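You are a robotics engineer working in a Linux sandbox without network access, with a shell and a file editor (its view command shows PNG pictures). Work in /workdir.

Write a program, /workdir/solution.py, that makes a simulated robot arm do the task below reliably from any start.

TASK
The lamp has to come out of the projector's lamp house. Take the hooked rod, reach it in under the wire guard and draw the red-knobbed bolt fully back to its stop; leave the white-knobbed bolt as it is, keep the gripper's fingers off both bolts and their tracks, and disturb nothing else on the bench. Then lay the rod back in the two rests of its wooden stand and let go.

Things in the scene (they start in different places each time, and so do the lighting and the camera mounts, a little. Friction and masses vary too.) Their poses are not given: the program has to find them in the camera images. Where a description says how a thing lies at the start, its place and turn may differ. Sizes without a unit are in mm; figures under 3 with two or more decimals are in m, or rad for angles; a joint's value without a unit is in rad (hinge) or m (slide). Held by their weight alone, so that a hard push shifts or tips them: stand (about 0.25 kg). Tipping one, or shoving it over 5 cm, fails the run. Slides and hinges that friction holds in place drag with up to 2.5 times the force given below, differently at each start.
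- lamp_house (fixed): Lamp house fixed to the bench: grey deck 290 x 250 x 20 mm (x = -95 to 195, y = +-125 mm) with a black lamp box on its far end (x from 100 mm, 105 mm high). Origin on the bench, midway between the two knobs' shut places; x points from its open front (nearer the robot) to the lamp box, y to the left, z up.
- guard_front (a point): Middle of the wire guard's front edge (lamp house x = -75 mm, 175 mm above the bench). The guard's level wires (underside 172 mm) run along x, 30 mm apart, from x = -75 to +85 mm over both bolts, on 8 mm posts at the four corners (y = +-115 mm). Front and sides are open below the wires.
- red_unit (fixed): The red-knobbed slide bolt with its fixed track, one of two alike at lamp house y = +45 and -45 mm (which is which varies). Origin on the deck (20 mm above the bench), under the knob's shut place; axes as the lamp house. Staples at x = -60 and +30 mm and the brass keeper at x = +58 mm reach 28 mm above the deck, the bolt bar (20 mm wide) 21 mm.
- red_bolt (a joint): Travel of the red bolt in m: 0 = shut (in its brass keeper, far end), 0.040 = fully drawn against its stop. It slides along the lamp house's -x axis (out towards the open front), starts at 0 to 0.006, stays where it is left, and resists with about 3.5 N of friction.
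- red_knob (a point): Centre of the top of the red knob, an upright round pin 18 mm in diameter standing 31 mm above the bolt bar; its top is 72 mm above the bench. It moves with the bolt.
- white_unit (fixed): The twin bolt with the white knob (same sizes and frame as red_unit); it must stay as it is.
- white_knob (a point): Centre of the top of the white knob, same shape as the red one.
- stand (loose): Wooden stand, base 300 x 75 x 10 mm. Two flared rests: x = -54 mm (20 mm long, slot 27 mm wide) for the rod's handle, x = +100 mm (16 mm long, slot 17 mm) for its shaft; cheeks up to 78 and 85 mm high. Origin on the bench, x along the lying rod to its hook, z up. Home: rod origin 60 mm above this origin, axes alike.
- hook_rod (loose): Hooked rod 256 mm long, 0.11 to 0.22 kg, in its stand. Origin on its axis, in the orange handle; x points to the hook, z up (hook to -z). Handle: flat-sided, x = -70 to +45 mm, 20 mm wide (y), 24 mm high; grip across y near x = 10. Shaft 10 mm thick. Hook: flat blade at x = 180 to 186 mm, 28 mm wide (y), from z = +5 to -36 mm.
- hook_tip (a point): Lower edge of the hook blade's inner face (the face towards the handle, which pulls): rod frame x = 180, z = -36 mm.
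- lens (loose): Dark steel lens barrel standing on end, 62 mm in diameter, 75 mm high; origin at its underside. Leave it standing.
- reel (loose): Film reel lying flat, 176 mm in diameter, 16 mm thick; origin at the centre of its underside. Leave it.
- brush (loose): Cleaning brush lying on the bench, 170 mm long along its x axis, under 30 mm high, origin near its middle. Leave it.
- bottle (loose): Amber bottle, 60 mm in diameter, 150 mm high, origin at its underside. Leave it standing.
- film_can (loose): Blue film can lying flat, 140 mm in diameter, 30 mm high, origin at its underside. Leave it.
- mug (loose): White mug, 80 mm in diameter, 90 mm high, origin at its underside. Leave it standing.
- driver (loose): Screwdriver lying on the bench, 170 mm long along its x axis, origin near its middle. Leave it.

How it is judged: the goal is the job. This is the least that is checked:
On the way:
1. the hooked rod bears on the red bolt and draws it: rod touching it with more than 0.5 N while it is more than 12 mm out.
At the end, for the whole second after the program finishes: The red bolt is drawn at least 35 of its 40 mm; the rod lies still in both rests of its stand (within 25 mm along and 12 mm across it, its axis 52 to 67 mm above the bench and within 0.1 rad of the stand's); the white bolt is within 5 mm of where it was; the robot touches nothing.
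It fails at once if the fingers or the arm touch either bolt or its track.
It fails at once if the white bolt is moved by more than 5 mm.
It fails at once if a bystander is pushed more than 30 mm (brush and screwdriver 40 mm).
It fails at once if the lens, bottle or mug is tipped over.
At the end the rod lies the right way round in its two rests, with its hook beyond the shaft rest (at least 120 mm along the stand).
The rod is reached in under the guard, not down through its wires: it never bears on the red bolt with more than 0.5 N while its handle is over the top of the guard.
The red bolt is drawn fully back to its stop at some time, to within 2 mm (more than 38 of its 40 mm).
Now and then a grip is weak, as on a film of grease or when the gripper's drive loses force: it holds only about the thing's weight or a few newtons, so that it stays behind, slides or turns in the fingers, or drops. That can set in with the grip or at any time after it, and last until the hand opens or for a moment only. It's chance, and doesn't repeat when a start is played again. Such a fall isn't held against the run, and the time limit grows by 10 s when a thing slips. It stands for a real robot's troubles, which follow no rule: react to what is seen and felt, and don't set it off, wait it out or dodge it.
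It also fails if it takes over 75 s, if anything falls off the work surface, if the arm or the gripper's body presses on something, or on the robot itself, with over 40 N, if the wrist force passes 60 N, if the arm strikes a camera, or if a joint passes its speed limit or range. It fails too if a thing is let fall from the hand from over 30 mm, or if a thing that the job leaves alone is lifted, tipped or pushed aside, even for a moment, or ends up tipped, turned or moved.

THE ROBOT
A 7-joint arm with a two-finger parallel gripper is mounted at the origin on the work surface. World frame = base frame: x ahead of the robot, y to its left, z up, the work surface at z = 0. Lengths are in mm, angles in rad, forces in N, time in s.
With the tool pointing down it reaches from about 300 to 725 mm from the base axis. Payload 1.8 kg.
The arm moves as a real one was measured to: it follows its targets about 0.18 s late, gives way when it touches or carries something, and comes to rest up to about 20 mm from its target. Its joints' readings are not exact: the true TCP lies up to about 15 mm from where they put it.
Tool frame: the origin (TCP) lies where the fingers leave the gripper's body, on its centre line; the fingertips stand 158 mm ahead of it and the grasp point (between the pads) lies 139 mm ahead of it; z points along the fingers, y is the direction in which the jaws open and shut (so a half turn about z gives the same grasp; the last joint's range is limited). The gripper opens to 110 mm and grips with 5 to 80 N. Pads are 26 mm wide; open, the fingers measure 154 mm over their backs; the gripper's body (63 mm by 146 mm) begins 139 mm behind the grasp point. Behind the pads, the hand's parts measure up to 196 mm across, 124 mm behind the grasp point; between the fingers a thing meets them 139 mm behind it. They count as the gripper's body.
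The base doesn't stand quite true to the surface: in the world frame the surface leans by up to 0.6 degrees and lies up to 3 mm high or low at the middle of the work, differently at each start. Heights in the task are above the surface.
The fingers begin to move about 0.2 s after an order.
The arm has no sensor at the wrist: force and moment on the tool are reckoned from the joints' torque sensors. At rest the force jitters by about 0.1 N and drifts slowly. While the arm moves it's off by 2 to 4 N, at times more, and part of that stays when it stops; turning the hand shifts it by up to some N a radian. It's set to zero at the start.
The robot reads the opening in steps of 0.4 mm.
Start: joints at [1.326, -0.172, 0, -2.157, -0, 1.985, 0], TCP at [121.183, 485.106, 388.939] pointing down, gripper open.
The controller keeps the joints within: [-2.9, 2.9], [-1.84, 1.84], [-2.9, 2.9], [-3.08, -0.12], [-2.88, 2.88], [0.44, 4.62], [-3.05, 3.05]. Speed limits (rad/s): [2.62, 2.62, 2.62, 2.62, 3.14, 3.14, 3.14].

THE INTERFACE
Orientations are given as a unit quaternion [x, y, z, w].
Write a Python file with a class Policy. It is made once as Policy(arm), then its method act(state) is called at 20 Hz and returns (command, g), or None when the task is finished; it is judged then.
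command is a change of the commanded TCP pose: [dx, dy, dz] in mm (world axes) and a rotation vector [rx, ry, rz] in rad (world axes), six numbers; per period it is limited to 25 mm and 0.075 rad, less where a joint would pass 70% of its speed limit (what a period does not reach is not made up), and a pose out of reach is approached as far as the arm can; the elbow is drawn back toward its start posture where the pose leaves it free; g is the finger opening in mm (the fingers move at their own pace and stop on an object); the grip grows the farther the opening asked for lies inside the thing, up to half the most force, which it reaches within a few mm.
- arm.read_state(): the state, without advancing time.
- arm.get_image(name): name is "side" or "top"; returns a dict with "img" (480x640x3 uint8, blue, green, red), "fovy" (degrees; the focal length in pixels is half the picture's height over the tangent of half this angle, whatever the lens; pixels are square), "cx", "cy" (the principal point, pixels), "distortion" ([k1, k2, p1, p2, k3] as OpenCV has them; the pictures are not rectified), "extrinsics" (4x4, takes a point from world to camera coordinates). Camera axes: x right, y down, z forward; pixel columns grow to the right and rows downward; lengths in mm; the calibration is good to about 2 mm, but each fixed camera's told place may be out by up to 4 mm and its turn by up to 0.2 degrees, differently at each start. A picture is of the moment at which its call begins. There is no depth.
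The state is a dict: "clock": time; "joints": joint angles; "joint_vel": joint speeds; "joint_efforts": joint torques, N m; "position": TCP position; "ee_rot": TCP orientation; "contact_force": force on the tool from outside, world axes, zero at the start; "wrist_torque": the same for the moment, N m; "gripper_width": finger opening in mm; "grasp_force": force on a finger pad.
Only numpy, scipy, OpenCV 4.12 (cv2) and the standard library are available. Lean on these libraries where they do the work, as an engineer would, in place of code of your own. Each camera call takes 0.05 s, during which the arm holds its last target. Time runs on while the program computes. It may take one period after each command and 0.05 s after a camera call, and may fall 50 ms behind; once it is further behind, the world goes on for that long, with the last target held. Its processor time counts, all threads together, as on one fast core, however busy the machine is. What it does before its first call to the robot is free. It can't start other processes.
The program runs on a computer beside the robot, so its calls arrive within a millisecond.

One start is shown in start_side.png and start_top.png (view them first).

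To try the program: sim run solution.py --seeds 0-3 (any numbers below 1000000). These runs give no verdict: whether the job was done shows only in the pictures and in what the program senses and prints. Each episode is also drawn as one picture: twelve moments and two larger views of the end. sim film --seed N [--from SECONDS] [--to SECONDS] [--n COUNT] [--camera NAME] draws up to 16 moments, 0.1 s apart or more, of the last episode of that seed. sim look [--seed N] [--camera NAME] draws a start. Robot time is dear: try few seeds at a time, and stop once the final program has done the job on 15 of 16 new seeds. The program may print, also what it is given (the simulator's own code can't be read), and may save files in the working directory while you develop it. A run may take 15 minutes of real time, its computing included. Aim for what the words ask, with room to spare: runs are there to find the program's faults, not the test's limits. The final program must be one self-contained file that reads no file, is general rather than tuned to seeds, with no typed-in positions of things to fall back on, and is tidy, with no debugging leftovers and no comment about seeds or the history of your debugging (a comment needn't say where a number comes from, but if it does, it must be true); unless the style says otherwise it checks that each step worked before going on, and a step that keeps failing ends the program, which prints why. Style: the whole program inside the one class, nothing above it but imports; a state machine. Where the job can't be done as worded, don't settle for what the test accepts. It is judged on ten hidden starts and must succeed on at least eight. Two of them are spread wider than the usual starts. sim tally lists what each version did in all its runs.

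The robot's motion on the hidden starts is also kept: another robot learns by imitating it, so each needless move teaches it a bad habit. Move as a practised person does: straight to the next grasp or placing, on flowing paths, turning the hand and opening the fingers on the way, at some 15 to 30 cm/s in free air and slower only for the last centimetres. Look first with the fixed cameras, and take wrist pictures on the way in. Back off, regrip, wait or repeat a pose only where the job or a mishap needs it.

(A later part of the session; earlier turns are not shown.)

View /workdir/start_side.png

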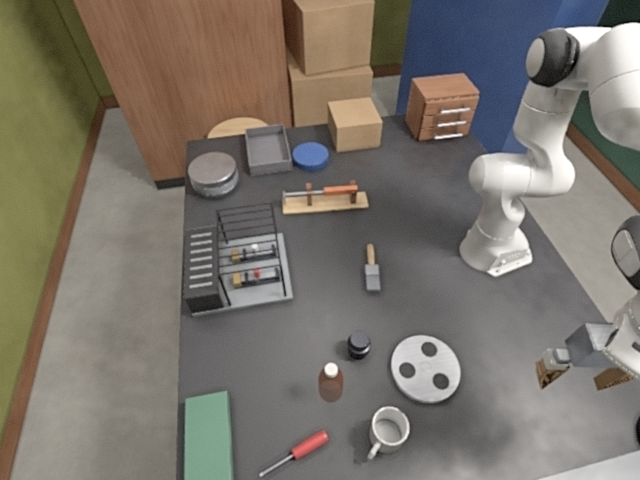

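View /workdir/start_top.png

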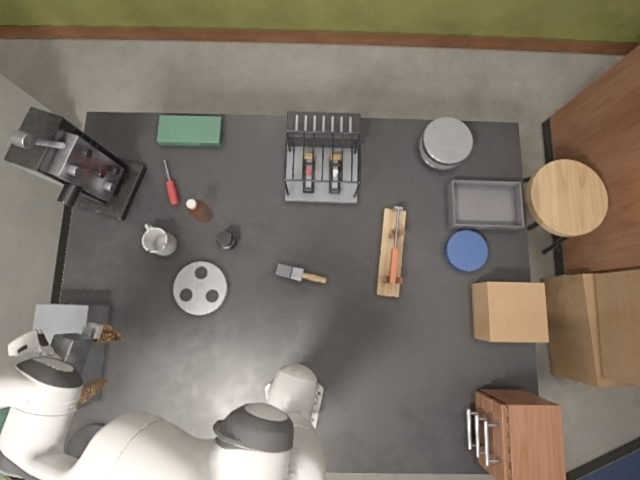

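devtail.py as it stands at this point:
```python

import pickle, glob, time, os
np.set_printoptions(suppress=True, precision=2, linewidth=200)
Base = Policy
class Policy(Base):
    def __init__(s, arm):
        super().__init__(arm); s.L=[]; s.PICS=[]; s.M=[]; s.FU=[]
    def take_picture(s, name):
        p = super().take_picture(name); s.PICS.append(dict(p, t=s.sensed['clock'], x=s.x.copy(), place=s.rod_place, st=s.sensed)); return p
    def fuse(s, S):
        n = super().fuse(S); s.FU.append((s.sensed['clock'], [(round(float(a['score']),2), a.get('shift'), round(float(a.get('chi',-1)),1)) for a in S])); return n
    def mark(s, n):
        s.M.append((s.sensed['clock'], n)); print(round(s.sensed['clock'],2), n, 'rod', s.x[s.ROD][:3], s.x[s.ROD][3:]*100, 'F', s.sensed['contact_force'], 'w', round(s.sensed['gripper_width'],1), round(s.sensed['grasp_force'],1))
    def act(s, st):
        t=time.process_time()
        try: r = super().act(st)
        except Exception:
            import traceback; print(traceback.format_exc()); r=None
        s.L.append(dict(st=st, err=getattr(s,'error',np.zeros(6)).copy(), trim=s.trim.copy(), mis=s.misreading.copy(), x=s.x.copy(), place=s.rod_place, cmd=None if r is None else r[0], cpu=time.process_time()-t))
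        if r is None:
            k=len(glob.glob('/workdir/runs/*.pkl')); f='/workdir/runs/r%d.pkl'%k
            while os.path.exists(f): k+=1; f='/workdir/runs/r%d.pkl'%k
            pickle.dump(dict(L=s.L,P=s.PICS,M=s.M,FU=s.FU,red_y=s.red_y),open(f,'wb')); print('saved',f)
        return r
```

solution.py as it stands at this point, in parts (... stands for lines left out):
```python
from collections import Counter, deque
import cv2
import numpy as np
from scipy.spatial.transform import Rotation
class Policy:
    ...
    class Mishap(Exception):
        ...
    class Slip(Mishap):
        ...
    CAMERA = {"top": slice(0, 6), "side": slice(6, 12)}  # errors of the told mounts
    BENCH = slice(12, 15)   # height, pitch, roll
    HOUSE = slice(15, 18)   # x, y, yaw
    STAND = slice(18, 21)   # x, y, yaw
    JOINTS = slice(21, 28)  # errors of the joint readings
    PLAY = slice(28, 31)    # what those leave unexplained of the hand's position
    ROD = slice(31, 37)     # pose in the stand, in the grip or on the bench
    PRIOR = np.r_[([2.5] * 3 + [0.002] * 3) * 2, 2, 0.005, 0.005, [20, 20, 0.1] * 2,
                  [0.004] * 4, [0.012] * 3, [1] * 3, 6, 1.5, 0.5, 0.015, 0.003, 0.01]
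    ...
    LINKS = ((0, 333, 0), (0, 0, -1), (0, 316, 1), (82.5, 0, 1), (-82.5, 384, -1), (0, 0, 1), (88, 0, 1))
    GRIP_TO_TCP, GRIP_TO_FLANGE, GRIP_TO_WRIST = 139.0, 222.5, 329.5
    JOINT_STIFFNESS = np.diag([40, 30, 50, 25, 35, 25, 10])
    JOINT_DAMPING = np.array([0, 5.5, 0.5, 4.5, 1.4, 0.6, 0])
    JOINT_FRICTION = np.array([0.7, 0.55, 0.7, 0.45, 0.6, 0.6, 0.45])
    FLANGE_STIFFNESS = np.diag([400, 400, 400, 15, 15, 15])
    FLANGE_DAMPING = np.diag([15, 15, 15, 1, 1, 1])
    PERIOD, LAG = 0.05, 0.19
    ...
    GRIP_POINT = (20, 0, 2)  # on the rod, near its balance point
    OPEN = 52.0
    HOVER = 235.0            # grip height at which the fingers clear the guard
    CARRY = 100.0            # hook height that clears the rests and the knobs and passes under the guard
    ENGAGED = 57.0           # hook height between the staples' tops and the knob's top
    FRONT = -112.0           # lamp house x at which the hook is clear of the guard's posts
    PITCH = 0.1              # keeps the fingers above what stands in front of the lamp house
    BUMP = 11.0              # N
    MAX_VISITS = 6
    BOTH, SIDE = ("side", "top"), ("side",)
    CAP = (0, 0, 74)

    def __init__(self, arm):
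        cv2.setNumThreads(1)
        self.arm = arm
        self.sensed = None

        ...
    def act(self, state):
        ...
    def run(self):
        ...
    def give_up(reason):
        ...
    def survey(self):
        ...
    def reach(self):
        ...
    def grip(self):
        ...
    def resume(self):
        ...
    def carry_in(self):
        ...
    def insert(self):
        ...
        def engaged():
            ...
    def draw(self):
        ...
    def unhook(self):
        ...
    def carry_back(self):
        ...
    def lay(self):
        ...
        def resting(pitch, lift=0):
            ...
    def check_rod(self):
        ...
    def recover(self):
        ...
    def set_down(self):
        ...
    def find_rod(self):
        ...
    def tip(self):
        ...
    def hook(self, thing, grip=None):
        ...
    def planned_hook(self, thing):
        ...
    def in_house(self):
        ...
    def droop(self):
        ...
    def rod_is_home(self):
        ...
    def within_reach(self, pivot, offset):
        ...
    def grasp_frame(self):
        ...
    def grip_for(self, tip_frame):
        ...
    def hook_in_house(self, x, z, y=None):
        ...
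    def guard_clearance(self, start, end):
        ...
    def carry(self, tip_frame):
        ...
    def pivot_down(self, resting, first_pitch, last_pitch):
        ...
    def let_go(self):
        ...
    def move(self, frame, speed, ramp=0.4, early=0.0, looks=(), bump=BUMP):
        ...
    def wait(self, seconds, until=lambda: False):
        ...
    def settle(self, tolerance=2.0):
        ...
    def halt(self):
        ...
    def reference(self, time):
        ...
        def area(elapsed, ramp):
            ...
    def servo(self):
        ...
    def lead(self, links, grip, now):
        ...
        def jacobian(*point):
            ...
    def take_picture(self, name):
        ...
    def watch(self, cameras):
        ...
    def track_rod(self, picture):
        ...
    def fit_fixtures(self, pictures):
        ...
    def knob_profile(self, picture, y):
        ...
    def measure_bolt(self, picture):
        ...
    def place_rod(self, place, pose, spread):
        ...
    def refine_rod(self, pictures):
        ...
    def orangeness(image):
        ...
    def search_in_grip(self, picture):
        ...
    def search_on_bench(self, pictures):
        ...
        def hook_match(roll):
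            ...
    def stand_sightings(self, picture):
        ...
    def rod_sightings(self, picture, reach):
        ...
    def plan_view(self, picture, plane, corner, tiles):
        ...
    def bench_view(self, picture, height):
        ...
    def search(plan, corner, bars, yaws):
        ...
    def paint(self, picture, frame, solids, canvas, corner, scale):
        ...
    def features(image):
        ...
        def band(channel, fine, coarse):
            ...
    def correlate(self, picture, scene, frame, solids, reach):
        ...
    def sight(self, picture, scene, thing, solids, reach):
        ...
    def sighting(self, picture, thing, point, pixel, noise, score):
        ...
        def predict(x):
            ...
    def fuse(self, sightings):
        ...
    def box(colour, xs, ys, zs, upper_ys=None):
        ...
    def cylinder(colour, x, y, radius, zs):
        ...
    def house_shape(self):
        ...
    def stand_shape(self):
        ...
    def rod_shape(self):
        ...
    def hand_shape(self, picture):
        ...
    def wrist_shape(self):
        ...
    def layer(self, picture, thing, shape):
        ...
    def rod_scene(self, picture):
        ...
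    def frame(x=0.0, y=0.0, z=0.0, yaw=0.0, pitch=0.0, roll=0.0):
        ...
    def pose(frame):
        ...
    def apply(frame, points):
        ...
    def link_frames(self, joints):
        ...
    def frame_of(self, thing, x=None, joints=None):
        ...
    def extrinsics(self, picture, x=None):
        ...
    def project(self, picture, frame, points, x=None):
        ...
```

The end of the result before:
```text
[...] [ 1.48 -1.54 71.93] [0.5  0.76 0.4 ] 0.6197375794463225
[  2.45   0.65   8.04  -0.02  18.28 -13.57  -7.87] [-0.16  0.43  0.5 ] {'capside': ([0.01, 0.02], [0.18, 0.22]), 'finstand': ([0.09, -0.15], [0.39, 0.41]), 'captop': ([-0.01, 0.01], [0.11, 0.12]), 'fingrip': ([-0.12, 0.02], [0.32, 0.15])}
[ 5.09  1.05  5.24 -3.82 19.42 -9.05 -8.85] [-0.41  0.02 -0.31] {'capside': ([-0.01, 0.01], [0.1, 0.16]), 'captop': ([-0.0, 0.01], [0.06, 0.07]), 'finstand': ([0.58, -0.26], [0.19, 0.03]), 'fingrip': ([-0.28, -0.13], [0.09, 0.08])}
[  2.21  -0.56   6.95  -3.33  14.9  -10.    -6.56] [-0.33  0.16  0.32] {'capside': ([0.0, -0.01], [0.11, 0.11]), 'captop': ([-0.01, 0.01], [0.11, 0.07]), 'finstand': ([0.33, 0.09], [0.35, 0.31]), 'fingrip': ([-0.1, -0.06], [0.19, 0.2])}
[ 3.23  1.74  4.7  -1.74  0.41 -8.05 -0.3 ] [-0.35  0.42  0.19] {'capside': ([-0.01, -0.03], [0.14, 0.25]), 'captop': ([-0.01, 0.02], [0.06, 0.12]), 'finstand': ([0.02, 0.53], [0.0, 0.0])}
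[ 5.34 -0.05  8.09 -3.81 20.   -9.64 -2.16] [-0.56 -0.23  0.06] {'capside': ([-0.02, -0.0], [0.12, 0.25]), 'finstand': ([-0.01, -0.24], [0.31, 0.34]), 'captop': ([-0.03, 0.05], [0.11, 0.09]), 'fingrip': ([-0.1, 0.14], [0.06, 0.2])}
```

```bash
cd /workdir; sed -i 's/CAP = (0, 0, 74)/CAP = (1.5, 0, 72)/' solution.py
cat > devtail.py <<'E'

import pickle, glob, time, os, traceback, functools
np.set_printoptions(suppress=True, precision=2, linewidth=200)
FAULT = None
#FAULT
Base = Policy
def _wrap(n):
    f = getattr(Base, n)
    @functools.wraps(f)
    def g(s):
        s.cur = n; s.t_in = s.sensed['clock']; s.M.append((s.sensed['clock'], n))
        extra = ''
        if n in ('recover','unhook','check_rod','draw','find_rod','set_down'): extra = '[rod %s %s hook %s tr %.1f]' % (s.x[s.ROD][:3].round(1), s.x[s.ROD][3:], s.hook('house').round(1), s.travel)
        s.TXT.append('%.1f %s%s' % (s.sensed['clock'], n, extra))
        return (yield from f(s))
    return g
class Policy(Base):
    def __init__(s, arm):
        super().__init__(arm); s.L=[]; s.PICS=[]; s.M=[]; s.FU=[]; s.TXT=[]; s.f0=None; s.fdone=False
    def take_picture(s, name):
        p = super().take_picture(name); s.PICS.append(dict(p, t=s.sensed['clock'], x=s.x.copy(), place=s.rod_place, st=s.sensed)); return p
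    def fuse(s, S):
        r=[(round(float(a['score']),2), a['pixel']-a['predict'](s.x) if 'pixel' in a else None) for a in S]
        n = super().fuse(S); s.FU.append((s.sensed['clock'], [(a,b,n) for a,b in r])); return n
    def act(s, st):
        t=time.process_time(); on = s.f0 is not None and not s.fdone
        if on and FAULT['spoof'] and st['gripper_width']>15: st=dict(st,grasp_force=40.0,gripper_width=st['gripper_width']-2.2)
        try: r = super().act(st)
        except Exception:
            print(traceback.format_exc()); r=None
        if FAULT and r is not None and not s.fdone:
            if s.f0 is None and s.cur==FAULT['state'] and st['clock']>=s.t_in+FAULT['dt']: s.f0=st['clock']; s.TXT.append('FAULT@%.1f'%s.f0)
            if s.f0 is not None:
                if r[1]>25 or st['clock']>s.f0+FAULT['dur']: s.fdone=True
                else: r=(r[0],max(r[1],FAULT['g']))
        s.L.append(dict(st=st, err=s.error.copy(), trim=s.trim.copy(), mis=s.misreading.copy(), x=s.x.copy(), place=s.rod_place, cmd=None if r is None else r[0], cpu=time.process_time()-t))
        if r is None:
            k=len(glob.glob('/workdir/runs/*.pkl')); f='/workdir/runs/r%d.pkl'%k
            while os.path.exists(f): k+=1; f='/workdir/runs/r%d.pkl'%k
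            open(f,'wb').close()
            print(' > '.join(s.TXT)); print('END %.1f drawn'%st['clock'], s.drawn, 'travel %.1f'%s.travel, s.rod_place, s.x[s.ROD], 'dq', (s.x[s.JOINTS]*1000).round(), 'house', s.x[s.HOUSE], f)
            s.take_picture('top')
            pickle.dump(dict(L=s.L,P=s.PICS,M=s.M,FU=s.FU,red_y=s.red_y),open(f,'wb'))
        return r
for _n in 'survey reach grip carry_in insert draw unhook carry_back lay check_rod recover set_down find_rod'.split(): setattr(Policy,_n,_wrap(_n))
E
cat > go.sh <<'E'
#!/bin/bash
# go.sh seeds [state dt dur g spoof]
cd /workdir
if [ -n "$2" ]; then F="FAULT=dict(state='$2',dt=$3,dur=$4,g=$5,spoof=${6:-1})"; else F=""; fi
(cat solution.py; sed "s/^#FAULT/$F/" devtail.py) > dev.py
sim run dev.py --seeds $1
E
chmod +x go.sh; ./go.sh 6-9
```

```text
seed 6: ran (22.61 s, 0.66 s of it while the program computed)
  peaks (forces smoothed over 0.04 s; joint_speed as a share of its limit): {'wrist_N': 18.24, 'joint_speed': 0.25}
  printed:
    the rod cannot be seen in the hand (step 'draw', 11.0 s)
    0.0 survey > 0.0 reach > 5.5 grip > 5.9 carry_in > 8.2 insert > 10.2 draw[rod [-20.5  -0.1   0.5] [ 0.   -0.01  0.  ] hook [11.3 43.8 61.5] tr 6.5] > 11.0 recover[rod [-19.8  -0.1   0.3] [ 0.   -0.01  0.  ] hook [ 4.  44.5 55.9] tr 6.5] > 11.3 insert > 11.9 draw[rod [-19.7  -0.1   0.5] [ 0.   -0.01  0.  ] hook [ 8.  46.3 57.9] tr 7.5] > 15.5 unhook[rod [-18.9  -0.1   1. ] [ 0.   -0.01  0.  ] hook [-30.8  41.8  62.3] tr 7.5] > 17.0 carry_back > 18.6 lay > 20.4 check_rod[rod [ 0.  0. 60.] [0. 0. 0.] hook [ -62.6 -311.9   82.3] tr 40.9]
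    END 21.2 drawn True travel 40.9 stand [-0.86 -0.4  60.28 -0.   -0.    0.  ] dq [  5.  -1.   4.  -3.  15. -10. -11.] house [569.21   2.1    0.25] /workdir/runs/r6.pkl
seed 7: ran (21.67 s, 0.28 s of it while the program computed)
  peaks (forces smoothed over 0.04 s; joint_speed as a share of its limit): {'wrist_N': 17.89, 'joint_speed': 0.23}
  printed:
    0.0 survey > 0.0 reach > 5.5 grip > 5.8 carry_in > 8.6 insert > 10.6 draw[rod [-18.7   0.   -3.1] [ 0.   -0.01  0.  ] hook [ 14.6 -44.8  59.8] tr 2.6] > 14.1 unhook[rod [-17.5   0.   -3.3] [ 0.   -0.03  0.  ] hook [-31.1 -47.9  65.3] tr 2.6] > 15.6 carry_back > 17.7 lay > 19.4 check_rod[rod [ 0.  0. 60.] [0. 0. 0.] hook [  57.6 -366.7   82.5] tr 40.5]
    END 20.3 drawn True travel 40.5 stand [-0.55  0.22 57.99 -0.   -0.01  0.  ] dq [ 4.  1.  7. -3. 21. -9. -7.] house [587.63  53.49  -0.3 ] /workdir/runs/r5.pkl
seed 8: ran (25.17 s, 0.57 s of it while the program computed)
  peaks (forces smoothed over 0.04 s; joint_speed as a share of its limit): {'wrist_N': 14.81, 'joint_speed': 0.22}
  printed:
    the rod cannot be seen in the hand (step 'draw', 11.7 s)
    the rod cannot be seen in the hand (step 'carry_back', 18.9 s)
    0.0 survey > 0.0 reach > 5.7 grip > 6.0 carry_in > 9.7 insert > 11.7 draw[rod [-20.   -0.1   0.1] [ 0.    0.03 -0.  ] hook [15.4 44.6 56.3] tr 1.2] > 11.7 recover[rod [-19.4  -0.1  -0.1] [ 0.    0.03 -0.  ] hook [16.3 44.4 54.5] tr 1.2] > 12.1 insert > 12.7 draw[rod [-18.1  -0.1  -0.4] [-0.    0.03 -0.  ] hook [19.4 43.7 56.6] tr 1.1] > 16.0 unhook[rod [-16.3  -0.1  -0.5] [-0.    0.02 -0.  ] hook [-29.9  45.3  61.3] tr 1.1] > 17.5 carry_back > 18.9 recover[rod [-19.6  -0.2  -0.9] [-0.    0.03 -0.  ] hook [-123.  -166.1  105.3] tr 40.5] > 19.3 carry_back > 21.2 lay > 22.9 check_rod[rod [ 0.  0. 60.] [ 0.  0. -0.] hook [  75.6 -497.    86.5] tr 40.5]
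    END 23.8 drawn True travel 40.5 stand [-1.72 -0.03 60.48  0.    0.01 -0.  ] dq [  4.   3.   5.  -1.  18. -14.  -5.] house [613.36 132.35  -0.13] /workdir/runs/r8.pkl
seed 9: ran (20.26 s, 0.46 s of it while the program computed)
  peaks (forces smoothed over 0.04 s; joint_speed as a share of its limit): {'wrist_N': 18.54, 'joint_speed': 0.31}
  printed:
    0.0 survey > 0.0 reach > 5.7 grip > 6.1 carry_in > 8.0 insert > 10.0 draw[rod [-21.2  -0.   -2. ] [0. 0. 0.] hook [13.2 47.  58.2] tr 4.6] > 13.4 unhook[rod [-20.7  -0.   -2.9] [ 0.   -0.03  0.  ] hook [-29.9  45.9  63.9] tr 4.6] > 14.9 carry_back > 16.2 lay > 18.0 check_rod[rod [ 0.  0. 60.] [0. 0. 0.] hook [ -74.4 -221.4   82. ] tr 40.6]
    END 18.9 drawn True travel 40.6 stand [ 0.53  0.3  57.7  -0.01 -0.01 -0.  ] dq [  4.   3.   5.  -2.  16. -11.  -9.] house [ 587.53 -120.01    0.25] /workdir/runs/r7.pkl
seed 6 drawn, picture: /workdir/pics/film_24_6.png
seed 7 drawn, picture: /workdir/pics/film_24_7.png
seed 8 drawn, picture: /workdir/pics/film_24_8.png
seed 9 drawn, picture: /workdir/pics/film_24_9.png
4 run
```

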